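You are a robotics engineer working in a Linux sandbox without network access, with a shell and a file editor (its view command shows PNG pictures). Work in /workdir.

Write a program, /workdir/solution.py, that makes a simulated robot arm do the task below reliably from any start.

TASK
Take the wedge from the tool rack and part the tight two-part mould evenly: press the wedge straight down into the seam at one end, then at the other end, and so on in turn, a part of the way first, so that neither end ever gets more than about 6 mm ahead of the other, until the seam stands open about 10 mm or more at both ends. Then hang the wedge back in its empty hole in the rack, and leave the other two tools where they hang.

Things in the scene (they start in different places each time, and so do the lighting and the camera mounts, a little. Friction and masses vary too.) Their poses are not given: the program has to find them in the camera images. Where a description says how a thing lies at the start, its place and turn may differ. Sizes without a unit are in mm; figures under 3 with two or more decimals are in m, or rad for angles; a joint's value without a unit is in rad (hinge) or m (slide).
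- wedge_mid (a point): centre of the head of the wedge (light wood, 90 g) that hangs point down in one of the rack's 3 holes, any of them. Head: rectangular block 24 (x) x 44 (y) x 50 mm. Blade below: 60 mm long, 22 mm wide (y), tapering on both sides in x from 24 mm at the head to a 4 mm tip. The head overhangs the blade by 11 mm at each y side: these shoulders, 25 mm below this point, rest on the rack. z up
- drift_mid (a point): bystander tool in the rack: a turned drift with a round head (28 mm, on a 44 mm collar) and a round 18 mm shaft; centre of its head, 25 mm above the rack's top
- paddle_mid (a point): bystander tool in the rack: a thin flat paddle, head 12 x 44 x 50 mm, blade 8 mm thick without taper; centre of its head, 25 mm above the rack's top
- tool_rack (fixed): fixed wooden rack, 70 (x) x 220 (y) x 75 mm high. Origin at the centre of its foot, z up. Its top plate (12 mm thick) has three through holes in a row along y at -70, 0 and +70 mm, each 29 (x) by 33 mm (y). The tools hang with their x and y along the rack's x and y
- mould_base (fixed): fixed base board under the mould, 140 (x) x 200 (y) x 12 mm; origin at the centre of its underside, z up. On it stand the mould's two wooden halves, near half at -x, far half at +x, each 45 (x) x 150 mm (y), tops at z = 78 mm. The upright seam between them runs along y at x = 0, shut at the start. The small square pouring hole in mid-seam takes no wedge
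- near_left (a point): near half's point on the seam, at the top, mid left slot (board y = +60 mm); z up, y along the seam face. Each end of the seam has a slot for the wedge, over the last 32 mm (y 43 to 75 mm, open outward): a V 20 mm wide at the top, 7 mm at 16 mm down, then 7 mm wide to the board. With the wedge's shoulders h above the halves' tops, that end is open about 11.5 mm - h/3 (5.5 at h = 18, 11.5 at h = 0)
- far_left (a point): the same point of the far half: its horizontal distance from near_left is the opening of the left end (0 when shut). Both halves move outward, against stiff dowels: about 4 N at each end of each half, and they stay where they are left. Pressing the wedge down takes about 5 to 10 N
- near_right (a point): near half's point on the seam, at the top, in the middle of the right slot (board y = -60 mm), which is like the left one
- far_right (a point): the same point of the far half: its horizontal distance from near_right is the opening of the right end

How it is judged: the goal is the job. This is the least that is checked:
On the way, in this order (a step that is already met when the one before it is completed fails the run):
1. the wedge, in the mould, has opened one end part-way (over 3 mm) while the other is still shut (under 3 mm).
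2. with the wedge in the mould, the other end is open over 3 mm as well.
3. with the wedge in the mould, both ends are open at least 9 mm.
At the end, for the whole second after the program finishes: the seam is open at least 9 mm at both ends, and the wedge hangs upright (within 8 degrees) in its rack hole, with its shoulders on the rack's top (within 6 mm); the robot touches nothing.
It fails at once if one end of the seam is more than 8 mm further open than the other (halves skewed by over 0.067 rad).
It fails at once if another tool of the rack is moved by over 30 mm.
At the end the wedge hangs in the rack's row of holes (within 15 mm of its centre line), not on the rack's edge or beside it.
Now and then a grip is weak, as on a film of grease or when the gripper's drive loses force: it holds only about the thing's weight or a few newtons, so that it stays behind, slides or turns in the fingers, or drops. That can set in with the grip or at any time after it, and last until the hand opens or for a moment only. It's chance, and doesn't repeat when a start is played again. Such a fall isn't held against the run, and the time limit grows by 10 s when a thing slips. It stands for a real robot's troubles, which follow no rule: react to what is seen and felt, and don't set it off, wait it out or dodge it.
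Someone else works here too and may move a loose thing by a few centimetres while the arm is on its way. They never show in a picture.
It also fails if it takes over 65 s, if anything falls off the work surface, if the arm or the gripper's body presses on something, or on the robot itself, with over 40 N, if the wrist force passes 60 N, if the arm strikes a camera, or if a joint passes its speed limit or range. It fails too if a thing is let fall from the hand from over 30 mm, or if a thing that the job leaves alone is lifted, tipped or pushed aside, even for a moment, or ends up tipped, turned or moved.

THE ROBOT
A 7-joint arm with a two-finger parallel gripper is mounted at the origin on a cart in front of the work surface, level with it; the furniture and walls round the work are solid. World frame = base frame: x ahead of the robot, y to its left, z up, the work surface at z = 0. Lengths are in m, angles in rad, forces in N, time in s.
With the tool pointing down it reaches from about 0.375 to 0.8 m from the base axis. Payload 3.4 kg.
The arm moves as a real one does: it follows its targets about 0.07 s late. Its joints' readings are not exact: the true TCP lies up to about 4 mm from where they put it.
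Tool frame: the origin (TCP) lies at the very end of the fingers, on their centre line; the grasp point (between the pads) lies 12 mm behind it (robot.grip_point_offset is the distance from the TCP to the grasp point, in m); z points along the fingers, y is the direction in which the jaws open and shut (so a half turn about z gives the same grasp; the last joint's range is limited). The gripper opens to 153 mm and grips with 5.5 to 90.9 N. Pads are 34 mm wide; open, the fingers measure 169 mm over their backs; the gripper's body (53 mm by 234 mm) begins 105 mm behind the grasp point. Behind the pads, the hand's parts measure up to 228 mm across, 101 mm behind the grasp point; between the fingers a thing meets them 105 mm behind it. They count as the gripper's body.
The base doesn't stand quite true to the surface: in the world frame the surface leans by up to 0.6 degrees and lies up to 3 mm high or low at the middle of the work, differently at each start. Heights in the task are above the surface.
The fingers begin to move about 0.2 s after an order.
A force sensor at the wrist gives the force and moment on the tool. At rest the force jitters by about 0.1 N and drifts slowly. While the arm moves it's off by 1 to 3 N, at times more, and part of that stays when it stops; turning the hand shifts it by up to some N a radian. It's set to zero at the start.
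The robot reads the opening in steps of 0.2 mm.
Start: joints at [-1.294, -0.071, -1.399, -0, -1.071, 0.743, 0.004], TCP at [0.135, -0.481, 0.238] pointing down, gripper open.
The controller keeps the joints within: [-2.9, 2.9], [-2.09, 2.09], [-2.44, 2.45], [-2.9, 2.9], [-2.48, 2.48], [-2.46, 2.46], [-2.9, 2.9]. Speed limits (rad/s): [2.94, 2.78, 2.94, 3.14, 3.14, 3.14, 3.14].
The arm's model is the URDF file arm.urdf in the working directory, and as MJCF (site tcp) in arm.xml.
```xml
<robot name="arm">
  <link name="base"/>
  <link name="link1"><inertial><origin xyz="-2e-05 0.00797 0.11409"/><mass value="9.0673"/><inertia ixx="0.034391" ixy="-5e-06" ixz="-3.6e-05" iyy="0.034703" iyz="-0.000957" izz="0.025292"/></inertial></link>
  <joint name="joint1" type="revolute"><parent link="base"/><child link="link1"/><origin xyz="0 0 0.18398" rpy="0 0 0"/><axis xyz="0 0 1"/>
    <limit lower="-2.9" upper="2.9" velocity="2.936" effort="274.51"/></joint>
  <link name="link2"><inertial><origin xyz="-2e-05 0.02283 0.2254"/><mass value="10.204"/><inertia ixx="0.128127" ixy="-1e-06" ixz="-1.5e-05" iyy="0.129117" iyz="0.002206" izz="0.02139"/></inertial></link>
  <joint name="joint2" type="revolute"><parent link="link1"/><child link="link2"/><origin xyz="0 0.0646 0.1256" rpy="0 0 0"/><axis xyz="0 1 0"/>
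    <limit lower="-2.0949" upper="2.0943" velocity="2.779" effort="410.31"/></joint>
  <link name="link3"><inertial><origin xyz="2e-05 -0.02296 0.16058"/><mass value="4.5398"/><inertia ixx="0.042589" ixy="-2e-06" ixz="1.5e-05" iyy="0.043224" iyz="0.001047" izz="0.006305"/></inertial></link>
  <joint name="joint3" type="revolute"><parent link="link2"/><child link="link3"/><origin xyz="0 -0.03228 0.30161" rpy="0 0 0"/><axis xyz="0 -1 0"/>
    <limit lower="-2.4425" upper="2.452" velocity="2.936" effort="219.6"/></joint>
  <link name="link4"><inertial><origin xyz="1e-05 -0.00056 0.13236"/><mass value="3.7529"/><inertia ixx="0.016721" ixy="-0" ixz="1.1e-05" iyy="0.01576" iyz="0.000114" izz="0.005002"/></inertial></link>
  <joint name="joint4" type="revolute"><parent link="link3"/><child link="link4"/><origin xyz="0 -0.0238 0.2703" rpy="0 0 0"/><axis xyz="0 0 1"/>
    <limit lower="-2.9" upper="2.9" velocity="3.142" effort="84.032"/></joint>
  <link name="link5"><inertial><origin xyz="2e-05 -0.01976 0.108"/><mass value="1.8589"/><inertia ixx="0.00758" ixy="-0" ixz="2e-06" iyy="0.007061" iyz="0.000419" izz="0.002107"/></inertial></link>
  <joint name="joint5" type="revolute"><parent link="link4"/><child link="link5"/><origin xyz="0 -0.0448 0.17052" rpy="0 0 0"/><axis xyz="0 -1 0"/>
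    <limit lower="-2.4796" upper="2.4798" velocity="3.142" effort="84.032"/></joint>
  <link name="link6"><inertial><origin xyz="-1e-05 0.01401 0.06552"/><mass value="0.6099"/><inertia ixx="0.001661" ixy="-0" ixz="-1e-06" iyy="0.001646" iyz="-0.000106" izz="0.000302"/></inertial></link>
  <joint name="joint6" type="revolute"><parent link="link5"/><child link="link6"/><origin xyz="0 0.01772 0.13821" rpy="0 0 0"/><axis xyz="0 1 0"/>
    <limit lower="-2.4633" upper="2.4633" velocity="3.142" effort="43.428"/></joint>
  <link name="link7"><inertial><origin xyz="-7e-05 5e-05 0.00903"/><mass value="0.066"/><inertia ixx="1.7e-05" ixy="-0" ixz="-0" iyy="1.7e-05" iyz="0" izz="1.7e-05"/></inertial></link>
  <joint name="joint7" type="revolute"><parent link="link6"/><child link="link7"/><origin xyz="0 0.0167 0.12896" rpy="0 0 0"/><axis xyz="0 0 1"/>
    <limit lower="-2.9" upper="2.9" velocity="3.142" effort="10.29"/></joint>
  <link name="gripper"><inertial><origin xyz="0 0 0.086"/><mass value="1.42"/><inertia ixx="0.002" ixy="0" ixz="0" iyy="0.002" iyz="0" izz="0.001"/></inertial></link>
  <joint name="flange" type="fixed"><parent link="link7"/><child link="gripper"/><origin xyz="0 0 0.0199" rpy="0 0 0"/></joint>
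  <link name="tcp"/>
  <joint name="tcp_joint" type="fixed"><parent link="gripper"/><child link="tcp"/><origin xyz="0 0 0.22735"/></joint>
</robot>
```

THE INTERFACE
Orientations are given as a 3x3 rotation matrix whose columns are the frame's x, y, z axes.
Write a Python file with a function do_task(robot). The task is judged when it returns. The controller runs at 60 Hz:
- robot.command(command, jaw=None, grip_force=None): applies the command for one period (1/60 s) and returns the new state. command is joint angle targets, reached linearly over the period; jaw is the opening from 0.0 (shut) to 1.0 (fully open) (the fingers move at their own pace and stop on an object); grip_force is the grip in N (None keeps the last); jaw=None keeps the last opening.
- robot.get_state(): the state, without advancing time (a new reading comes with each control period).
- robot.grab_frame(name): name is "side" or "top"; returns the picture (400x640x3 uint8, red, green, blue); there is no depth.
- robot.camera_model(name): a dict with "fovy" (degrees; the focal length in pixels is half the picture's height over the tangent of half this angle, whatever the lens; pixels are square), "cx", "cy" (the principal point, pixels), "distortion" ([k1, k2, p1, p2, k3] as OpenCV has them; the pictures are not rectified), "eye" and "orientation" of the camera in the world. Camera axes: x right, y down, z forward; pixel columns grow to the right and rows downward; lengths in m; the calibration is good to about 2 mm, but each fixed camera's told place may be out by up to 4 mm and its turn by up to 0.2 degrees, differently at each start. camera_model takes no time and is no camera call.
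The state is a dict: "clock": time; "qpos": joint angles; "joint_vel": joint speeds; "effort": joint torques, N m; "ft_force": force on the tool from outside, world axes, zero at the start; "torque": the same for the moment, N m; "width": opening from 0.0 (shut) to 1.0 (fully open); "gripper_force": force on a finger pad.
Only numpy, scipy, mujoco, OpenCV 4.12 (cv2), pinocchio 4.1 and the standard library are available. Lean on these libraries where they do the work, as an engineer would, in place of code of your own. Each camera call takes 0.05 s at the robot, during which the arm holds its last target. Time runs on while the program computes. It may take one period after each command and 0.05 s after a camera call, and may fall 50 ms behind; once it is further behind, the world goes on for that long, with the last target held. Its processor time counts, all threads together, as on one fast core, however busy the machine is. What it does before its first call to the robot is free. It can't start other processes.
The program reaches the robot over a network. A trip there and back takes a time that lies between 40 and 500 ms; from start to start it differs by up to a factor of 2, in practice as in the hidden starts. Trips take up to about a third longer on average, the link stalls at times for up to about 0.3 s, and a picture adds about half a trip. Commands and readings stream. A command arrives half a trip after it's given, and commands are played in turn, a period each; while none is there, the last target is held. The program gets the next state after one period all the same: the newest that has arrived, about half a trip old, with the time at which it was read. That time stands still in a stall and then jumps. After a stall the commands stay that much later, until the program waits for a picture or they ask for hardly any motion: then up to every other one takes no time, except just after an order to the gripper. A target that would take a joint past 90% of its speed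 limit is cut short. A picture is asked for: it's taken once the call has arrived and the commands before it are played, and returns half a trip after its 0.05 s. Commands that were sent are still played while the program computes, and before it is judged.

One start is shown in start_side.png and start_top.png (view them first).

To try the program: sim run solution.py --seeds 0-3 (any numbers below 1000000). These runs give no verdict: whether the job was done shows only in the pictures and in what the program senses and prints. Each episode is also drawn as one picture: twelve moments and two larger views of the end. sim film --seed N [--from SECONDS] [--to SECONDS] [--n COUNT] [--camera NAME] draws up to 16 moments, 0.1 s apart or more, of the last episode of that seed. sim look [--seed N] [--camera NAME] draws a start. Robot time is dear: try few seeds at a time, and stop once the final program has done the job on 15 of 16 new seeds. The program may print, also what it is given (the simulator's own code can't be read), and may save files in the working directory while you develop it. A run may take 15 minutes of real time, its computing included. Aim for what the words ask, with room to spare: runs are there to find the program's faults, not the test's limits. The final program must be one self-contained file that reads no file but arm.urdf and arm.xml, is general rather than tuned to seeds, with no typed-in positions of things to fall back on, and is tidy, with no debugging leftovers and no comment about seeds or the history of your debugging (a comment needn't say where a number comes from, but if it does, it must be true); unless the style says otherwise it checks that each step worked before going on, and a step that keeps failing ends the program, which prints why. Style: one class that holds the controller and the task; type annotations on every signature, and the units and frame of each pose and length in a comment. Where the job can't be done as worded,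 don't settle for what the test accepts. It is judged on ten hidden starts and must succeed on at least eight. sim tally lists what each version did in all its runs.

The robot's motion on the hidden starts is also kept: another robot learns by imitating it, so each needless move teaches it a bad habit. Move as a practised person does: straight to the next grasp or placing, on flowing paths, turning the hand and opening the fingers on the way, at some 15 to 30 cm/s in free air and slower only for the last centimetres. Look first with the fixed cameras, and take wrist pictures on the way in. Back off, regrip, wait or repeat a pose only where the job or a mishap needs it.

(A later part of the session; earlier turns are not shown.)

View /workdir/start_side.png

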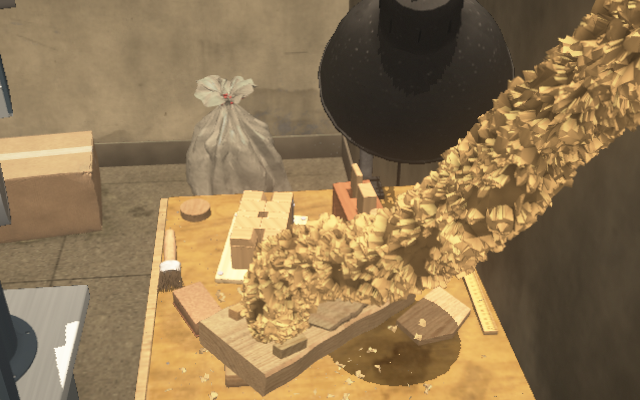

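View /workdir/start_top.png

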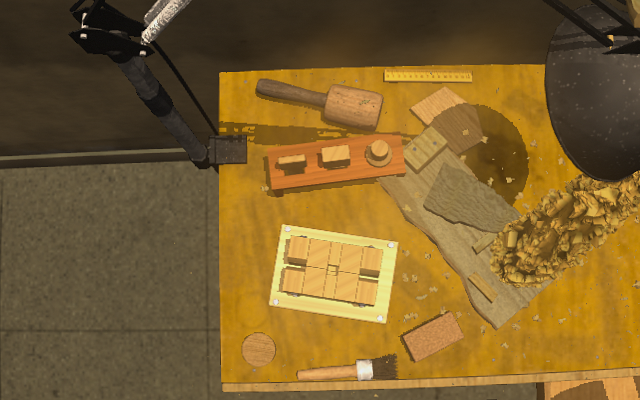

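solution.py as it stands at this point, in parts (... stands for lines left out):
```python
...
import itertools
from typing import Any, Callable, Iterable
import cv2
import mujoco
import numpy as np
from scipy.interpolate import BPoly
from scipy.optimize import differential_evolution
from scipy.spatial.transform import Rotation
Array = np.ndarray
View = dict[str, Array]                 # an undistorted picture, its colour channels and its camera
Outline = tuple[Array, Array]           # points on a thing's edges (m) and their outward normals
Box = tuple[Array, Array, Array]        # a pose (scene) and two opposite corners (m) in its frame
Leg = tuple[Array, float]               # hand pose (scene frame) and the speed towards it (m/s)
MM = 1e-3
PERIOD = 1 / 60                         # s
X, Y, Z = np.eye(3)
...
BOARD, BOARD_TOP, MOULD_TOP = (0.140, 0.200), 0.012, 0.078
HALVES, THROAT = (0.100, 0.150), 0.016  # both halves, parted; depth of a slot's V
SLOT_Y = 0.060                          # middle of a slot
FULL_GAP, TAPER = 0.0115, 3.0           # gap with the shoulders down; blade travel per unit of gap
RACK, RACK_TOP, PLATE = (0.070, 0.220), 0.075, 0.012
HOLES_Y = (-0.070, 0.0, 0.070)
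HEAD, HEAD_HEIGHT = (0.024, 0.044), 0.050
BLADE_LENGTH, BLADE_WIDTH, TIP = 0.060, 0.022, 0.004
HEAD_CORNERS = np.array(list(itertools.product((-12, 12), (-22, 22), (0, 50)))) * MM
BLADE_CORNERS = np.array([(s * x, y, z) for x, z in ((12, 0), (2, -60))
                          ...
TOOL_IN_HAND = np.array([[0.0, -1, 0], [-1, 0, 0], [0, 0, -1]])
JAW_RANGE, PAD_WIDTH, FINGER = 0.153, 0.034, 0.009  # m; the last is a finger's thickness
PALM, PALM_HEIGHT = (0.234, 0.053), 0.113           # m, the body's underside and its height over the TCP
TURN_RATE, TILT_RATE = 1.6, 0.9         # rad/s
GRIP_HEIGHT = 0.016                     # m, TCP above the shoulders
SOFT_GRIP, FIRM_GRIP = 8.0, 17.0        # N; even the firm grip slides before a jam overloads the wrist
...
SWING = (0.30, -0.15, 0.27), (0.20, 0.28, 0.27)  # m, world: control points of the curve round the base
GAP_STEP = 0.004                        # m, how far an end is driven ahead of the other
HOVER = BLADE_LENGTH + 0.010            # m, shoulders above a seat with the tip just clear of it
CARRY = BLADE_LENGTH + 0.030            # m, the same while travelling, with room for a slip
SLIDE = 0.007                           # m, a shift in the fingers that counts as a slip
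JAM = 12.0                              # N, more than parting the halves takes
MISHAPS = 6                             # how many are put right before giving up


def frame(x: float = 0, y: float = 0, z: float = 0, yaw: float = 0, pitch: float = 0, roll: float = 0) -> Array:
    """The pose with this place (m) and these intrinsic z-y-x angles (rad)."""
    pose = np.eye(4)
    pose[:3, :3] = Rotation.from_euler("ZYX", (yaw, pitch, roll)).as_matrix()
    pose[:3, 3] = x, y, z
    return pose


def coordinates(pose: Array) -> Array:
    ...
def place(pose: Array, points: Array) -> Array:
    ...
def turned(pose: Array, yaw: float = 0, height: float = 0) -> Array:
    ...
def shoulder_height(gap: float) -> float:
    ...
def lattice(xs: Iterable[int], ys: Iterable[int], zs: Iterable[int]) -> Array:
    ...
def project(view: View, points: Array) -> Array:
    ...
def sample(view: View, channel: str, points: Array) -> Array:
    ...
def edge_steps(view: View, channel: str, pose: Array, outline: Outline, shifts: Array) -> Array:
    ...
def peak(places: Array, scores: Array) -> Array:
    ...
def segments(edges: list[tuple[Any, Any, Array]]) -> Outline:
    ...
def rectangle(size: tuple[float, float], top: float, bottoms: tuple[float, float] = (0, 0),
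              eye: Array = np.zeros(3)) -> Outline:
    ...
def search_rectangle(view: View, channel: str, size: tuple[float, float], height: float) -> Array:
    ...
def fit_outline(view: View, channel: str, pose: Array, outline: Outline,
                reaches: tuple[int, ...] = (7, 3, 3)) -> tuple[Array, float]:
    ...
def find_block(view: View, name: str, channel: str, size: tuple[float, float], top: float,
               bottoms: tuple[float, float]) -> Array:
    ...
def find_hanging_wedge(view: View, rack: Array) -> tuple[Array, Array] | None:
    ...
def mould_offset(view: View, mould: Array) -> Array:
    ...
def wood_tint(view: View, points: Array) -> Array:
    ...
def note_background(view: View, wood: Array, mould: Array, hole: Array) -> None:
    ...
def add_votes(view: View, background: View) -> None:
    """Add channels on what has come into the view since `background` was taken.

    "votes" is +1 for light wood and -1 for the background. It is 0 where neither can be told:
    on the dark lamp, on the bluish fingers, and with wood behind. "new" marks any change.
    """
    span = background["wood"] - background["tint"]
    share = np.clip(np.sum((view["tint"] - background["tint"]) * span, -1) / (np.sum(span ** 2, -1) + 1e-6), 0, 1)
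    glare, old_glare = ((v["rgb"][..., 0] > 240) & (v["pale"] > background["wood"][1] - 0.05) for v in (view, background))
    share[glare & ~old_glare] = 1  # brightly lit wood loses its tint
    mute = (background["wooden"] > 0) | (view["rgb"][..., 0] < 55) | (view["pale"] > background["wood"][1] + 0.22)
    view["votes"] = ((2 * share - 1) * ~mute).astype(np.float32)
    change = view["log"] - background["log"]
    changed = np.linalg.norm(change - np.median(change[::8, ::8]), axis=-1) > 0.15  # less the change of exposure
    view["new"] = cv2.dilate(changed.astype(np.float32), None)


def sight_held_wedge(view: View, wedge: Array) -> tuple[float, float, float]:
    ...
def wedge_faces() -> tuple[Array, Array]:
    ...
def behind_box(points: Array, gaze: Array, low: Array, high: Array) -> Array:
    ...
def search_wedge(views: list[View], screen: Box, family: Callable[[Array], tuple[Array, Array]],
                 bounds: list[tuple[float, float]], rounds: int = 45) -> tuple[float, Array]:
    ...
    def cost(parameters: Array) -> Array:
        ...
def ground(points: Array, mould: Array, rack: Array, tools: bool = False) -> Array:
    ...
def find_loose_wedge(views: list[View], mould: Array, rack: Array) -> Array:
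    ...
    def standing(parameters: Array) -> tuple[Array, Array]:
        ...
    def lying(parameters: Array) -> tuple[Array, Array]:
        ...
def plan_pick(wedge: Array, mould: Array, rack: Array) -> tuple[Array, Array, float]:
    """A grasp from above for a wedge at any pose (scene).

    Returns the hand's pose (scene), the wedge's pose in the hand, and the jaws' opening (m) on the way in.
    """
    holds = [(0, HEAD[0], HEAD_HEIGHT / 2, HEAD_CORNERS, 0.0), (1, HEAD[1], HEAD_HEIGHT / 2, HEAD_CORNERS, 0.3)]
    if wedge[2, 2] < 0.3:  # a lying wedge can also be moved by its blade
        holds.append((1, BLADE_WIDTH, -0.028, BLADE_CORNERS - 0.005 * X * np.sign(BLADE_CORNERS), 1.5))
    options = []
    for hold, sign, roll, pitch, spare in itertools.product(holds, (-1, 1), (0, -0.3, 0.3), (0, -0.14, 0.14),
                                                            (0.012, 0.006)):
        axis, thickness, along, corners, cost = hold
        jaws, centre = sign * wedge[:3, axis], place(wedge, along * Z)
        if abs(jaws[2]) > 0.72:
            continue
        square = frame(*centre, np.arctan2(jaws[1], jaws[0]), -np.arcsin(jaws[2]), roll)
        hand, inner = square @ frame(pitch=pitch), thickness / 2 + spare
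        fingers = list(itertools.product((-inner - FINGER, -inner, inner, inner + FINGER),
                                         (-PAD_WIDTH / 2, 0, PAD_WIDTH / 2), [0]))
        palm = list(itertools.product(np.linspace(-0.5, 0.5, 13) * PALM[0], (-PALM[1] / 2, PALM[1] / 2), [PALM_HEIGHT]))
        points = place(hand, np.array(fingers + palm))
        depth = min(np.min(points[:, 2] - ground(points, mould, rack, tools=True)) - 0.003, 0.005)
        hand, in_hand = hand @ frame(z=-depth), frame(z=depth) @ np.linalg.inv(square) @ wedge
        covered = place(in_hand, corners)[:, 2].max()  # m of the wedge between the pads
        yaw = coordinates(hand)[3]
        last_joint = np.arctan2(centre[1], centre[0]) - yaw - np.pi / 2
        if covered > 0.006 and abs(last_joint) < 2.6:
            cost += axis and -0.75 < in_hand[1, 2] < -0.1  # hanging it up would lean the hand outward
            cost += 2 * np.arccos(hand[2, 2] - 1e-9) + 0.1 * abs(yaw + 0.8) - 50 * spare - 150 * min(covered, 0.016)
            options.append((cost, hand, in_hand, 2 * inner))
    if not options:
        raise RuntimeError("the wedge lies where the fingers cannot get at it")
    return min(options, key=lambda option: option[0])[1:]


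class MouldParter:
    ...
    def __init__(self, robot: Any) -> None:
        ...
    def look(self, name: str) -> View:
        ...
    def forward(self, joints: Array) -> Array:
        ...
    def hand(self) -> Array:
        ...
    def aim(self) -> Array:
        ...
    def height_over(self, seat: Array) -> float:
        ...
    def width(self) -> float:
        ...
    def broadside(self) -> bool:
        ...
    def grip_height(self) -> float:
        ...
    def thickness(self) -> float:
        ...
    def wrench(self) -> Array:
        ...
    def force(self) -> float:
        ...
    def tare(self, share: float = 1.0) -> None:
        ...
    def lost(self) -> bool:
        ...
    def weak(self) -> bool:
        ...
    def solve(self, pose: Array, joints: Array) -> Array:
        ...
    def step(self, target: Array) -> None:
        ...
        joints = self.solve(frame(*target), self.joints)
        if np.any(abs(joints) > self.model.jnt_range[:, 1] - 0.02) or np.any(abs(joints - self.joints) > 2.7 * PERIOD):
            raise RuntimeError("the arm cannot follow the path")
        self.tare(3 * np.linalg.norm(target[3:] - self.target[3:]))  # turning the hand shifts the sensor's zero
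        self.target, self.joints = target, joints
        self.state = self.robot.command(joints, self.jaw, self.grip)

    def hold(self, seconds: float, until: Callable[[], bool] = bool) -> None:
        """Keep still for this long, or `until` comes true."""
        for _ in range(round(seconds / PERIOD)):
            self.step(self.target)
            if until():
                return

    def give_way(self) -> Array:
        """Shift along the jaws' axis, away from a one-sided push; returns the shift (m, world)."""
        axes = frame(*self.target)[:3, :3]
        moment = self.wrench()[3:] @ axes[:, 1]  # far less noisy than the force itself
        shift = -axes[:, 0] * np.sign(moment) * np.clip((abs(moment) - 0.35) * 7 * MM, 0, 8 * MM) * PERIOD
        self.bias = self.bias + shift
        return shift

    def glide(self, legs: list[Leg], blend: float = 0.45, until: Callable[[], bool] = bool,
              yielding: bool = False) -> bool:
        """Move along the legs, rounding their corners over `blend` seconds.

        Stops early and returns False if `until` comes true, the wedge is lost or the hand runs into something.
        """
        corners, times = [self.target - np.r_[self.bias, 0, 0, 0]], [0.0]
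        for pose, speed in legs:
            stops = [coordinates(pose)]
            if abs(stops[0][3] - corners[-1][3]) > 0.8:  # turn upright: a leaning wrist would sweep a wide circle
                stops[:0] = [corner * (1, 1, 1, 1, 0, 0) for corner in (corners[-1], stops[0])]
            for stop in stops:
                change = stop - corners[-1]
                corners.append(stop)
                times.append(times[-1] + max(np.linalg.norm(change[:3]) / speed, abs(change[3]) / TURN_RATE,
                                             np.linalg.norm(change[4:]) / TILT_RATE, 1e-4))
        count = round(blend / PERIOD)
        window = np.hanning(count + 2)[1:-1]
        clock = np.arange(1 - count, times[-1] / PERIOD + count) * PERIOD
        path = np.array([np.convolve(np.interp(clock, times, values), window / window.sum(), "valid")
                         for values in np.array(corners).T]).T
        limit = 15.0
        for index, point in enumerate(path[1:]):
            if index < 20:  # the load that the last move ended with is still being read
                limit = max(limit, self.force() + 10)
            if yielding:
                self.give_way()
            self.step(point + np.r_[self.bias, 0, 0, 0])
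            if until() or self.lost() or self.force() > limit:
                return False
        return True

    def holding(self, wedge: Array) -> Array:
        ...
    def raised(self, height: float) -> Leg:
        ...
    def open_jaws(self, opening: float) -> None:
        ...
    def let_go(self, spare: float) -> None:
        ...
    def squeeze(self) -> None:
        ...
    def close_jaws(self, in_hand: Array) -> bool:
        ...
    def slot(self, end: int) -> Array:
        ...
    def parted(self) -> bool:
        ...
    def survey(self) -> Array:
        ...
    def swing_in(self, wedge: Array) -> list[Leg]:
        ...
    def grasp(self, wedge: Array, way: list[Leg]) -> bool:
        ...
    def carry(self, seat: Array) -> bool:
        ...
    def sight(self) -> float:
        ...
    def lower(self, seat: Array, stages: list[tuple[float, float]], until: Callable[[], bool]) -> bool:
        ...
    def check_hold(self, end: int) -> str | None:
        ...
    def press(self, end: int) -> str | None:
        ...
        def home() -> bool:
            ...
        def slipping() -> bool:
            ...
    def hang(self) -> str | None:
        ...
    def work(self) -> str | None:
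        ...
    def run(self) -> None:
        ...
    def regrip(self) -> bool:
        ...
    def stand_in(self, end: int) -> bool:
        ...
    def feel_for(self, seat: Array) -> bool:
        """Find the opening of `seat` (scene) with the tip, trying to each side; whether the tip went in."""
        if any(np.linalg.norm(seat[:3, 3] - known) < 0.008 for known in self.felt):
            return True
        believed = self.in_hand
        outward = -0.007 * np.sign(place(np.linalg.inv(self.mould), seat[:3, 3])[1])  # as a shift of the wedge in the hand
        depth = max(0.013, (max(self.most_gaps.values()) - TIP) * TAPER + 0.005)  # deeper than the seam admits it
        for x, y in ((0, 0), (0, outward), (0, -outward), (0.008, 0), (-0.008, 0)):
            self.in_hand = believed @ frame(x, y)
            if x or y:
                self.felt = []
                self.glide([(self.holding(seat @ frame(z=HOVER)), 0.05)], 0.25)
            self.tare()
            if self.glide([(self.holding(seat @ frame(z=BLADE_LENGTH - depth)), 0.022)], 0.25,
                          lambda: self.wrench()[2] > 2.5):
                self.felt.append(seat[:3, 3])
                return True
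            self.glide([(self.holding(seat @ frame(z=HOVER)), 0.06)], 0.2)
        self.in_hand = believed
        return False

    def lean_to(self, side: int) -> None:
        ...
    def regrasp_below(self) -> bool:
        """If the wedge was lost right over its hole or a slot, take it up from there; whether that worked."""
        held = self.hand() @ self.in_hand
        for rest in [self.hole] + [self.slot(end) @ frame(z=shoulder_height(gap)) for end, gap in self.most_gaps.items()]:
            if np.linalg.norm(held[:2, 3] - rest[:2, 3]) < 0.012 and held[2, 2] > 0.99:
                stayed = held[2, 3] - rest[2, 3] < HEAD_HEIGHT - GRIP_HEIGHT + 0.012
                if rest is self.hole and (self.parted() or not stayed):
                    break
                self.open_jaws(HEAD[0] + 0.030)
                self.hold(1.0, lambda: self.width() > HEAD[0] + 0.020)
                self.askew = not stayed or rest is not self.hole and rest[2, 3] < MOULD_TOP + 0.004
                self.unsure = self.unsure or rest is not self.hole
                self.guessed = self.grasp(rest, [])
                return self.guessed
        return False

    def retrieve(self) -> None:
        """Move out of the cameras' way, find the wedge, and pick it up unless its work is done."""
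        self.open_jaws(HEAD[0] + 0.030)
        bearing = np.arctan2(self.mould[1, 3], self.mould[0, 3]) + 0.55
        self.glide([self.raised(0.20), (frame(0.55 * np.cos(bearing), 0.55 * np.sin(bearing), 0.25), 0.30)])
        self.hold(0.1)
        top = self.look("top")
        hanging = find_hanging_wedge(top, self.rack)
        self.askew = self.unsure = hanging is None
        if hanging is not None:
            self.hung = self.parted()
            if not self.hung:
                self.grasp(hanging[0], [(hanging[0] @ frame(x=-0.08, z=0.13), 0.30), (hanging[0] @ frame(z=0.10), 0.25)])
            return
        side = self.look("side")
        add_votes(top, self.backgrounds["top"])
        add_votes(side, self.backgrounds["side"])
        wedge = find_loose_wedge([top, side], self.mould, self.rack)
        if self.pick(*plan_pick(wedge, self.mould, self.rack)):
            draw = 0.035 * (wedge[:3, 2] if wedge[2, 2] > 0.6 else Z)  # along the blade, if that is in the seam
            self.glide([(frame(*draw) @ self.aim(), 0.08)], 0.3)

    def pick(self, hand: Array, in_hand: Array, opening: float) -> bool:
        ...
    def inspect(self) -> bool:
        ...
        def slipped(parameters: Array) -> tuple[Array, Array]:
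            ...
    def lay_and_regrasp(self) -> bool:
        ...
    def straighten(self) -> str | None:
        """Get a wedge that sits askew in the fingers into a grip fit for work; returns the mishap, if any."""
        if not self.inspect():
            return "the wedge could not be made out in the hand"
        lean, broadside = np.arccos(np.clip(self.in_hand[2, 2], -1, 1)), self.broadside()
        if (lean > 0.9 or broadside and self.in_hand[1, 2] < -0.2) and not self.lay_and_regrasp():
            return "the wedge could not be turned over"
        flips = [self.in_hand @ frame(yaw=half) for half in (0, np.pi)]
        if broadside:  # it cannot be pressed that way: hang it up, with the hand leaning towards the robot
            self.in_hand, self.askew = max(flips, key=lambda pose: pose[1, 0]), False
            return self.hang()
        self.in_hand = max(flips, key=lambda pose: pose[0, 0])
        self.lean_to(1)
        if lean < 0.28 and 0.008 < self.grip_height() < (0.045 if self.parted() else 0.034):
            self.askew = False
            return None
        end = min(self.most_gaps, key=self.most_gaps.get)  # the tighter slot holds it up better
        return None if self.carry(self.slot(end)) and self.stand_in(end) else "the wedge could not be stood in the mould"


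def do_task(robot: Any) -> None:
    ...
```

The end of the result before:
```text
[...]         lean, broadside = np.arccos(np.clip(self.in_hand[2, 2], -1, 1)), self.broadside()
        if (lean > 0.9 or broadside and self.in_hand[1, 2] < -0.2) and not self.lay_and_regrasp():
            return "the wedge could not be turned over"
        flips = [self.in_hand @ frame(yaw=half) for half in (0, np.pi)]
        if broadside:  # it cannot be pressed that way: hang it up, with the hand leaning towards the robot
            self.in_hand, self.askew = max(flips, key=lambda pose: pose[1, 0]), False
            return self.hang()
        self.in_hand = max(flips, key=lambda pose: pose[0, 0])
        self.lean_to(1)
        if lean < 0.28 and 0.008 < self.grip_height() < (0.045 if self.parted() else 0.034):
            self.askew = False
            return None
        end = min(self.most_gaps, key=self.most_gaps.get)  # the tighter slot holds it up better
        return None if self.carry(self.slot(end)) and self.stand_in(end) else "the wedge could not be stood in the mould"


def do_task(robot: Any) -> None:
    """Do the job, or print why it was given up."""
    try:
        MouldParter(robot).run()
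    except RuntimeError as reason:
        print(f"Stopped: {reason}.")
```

```bash
cd /workdir; cp solution.py dev/solution_before_tidy.py
python - <<'E'
s=open('solution.py').read()
def rep(a,b):
    global s
    assert s.count(a)==1,(a,s.count(a))
    s=s.replace(a,b)
rep('''    glare, old_glare = ((v["rgb"][..., 0] > 240) & (v["pale"] > background["wood"][1] - 0.05) for v in (view, background))
''','''    glare, old_glare = ((v["rgb"][..., 0] > 240) & (v["pale"] > background["wood"][1] - 0.05)
                        for v in (view, background))
''')
rep('''        outward = -0.007 * np.sign(place(np.linalg.inv(self.mould), seat[:3, 3])[1])  # as a shift of the wedge in the hand
''','''        outward = -0.007 * np.sign(place(np.linalg.inv(self.mould), seat[:3, 3])[1])  # as a shift in the hand
''')
rep('''        for rest in [self.hole] + [self.slot(end) @ frame(z=shoulder_height(gap)) for end, gap in self.most_gaps.items()]:
''','''        in_slots = [self.slot(end) @ frame(z=shoulder_height(gap)) for end, gap in self.most_gaps.items()]
        for rest in [self.hole] + in_slots:
''')
rep('''                self.grasp(hanging[0], [(hanging[0] @ frame(x=-0.08, z=0.13), 0.30), (hanging[0] @ frame(z=0.10), 0.25)])
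''','''                wedge = hanging[0]
                self.grasp(wedge, [(wedge @ frame(x=-0.08, z=0.13), 0.30), (wedge @ frame(z=0.10), 0.25)])
''')
rep('''        return None if self.carry(self.slot(end)) and self.stand_in(end) else "the wedge could not be stood in the mould"
''','''        stood = self.carry(self.slot(end)) and self.stand_in(end)
        return None if stood else "the wedge could not be stood in the mould"
''')
rep('''until: Callable[[], bool] = bool) -> None:''','''until: Callable[[], bool] = never) -> None:''')
rep('''until: Callable[[], bool] = bool,
''','''until: Callable[[], bool] = never,
''')
rep('''def frame(x: float = 0''','''def never() -> bool:
    """The stop condition of a move that runs to its end."""
    return False


def frame(x: float = 0''')
rep('''    holds = [(0, HEAD[0], HEAD_HEIGHT''','''    # Each hold is (the wedge's axis across the jaws, its size there, z of the spot, the part's corners, a penalty).
    holds = [(0, HEAD[0], HEAD_HEIGHT''')
rep('''    if wedge[2, 2] < 0.3:  # a lying wedge can also be moved by its blade
''','''    if wedge[2, 2] < 0.3:  # a lying wedge can also be moved by its blade, taken as 10 mm thinner than at the head
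''')
open('solution.py','w').write(s)
E
awk 'length>120{print FILENAME":"FNR}' solution.py; python -m pyflakes solution.py 2>&1 | head; python -c "import solution"; cat dev/t5.py; ls -t dev/*.pkl | head -5; sim tally | tail -20
```

```text
from t3 import *
def get(n): return pickle.load(open(min(glob.glob('h_*.pkl'),key=lambda f:abs(int(f[2:-4])-n)),'rb'))
def strip(d,idx=None):
    cols=[]
    for i,p in enumerate(d['pics']):
        if p['in_hand'] is None or p['name']!='side': continue
        v=mv(p['im'],d['side_m']); v['eye']-=d['off']; w=frame(*-p['bias'])@CT.forward(p['st']['qpos'])@p['in_hand']
        im=draw(v,w,S=4,R=55)[:,110:330].copy(); cv2.putText(im,'%.1f'%p['st']['clock'],(5,20),0,.6,(255,255,255),2); cols.append(im)
    return np.hstack(cols[:8]+[cols[0]*0]*max(0,8-len(cols)))
dev/h_1799226690341.pkl
dev/h_1799226687790.pkl
dev/h_1799226616664.pkl
dev/h_1799226610872.pkl
dev/h_1799226597342.pkl
versions 1-10: 28 runs
version 11, dev/h13.py: 1 runs, on seeds 13; peak wrist force 33 N, highest fall 26 mm, largest shift of a thing to be left alone 0 mm
version 12, dev/h18.py: 1 runs, on seeds 18; peak wrist force 14 N, highest fall 3 mm, largest shift of a thing to be left alone 0 mm
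version 13, dev/h20.py: 1 runs, on seeds 20; peak wrist force 4 N, highest fall 38 mm, largest shift of a thing to be left alone 15 mm
version 14, dev/h19.py: 1 runs, on seeds 19; peak wrist force 18 N, highest fall 0 mm, largest shift of a thing to be left alone 0 mm
version 15, dev/h18.py: 1 runs, on seeds 18; peak wrist force 6 N, highest fall 0 mm, largest shift of a thing to be left alone 0 mm
version 16, dev/h13.py: 1 runs, on seeds 13; peak wrist force 16 N, highest fall 62 mm, largest shift of a thing to be left alone 0 mm
version 17, dev/h21.py: 1 runs, on seeds 21; peak wrist force 14 N, highest fall 86 mm, largest shift of a thing to be left alone 0 mm
version 18, dev/h20.py: 1 runs, on seeds 20; peak wrist force 40 N, highest fall 9 mm, largest shift of a thing to be left alone 0 mm
version 19, dev/h10.py: 1 runs, on seeds 10; peak wrist force 13 N, highest fall 76 mm, largest shift of a thing to be left alone 0 mm
version 20, dev/h13.py: 1 runs, on seeds 13; peak wrist force 12 N, highest fall 21 mm, largest shift of a thing to be left alone 0 mm
version 21, dev/h21.py: 1 runs, on seeds 21; peak wrist force 14 N, highest fall 87 mm, largest shift of a thing to be left alone 0 mm
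version 22, dev/h22.py: 1 runs, on seeds 22; peak wrist force 15 N, highest fall 0 mm, largest shift of a thing to be left alone 0 mm
The program as it stands hasn't run.
```

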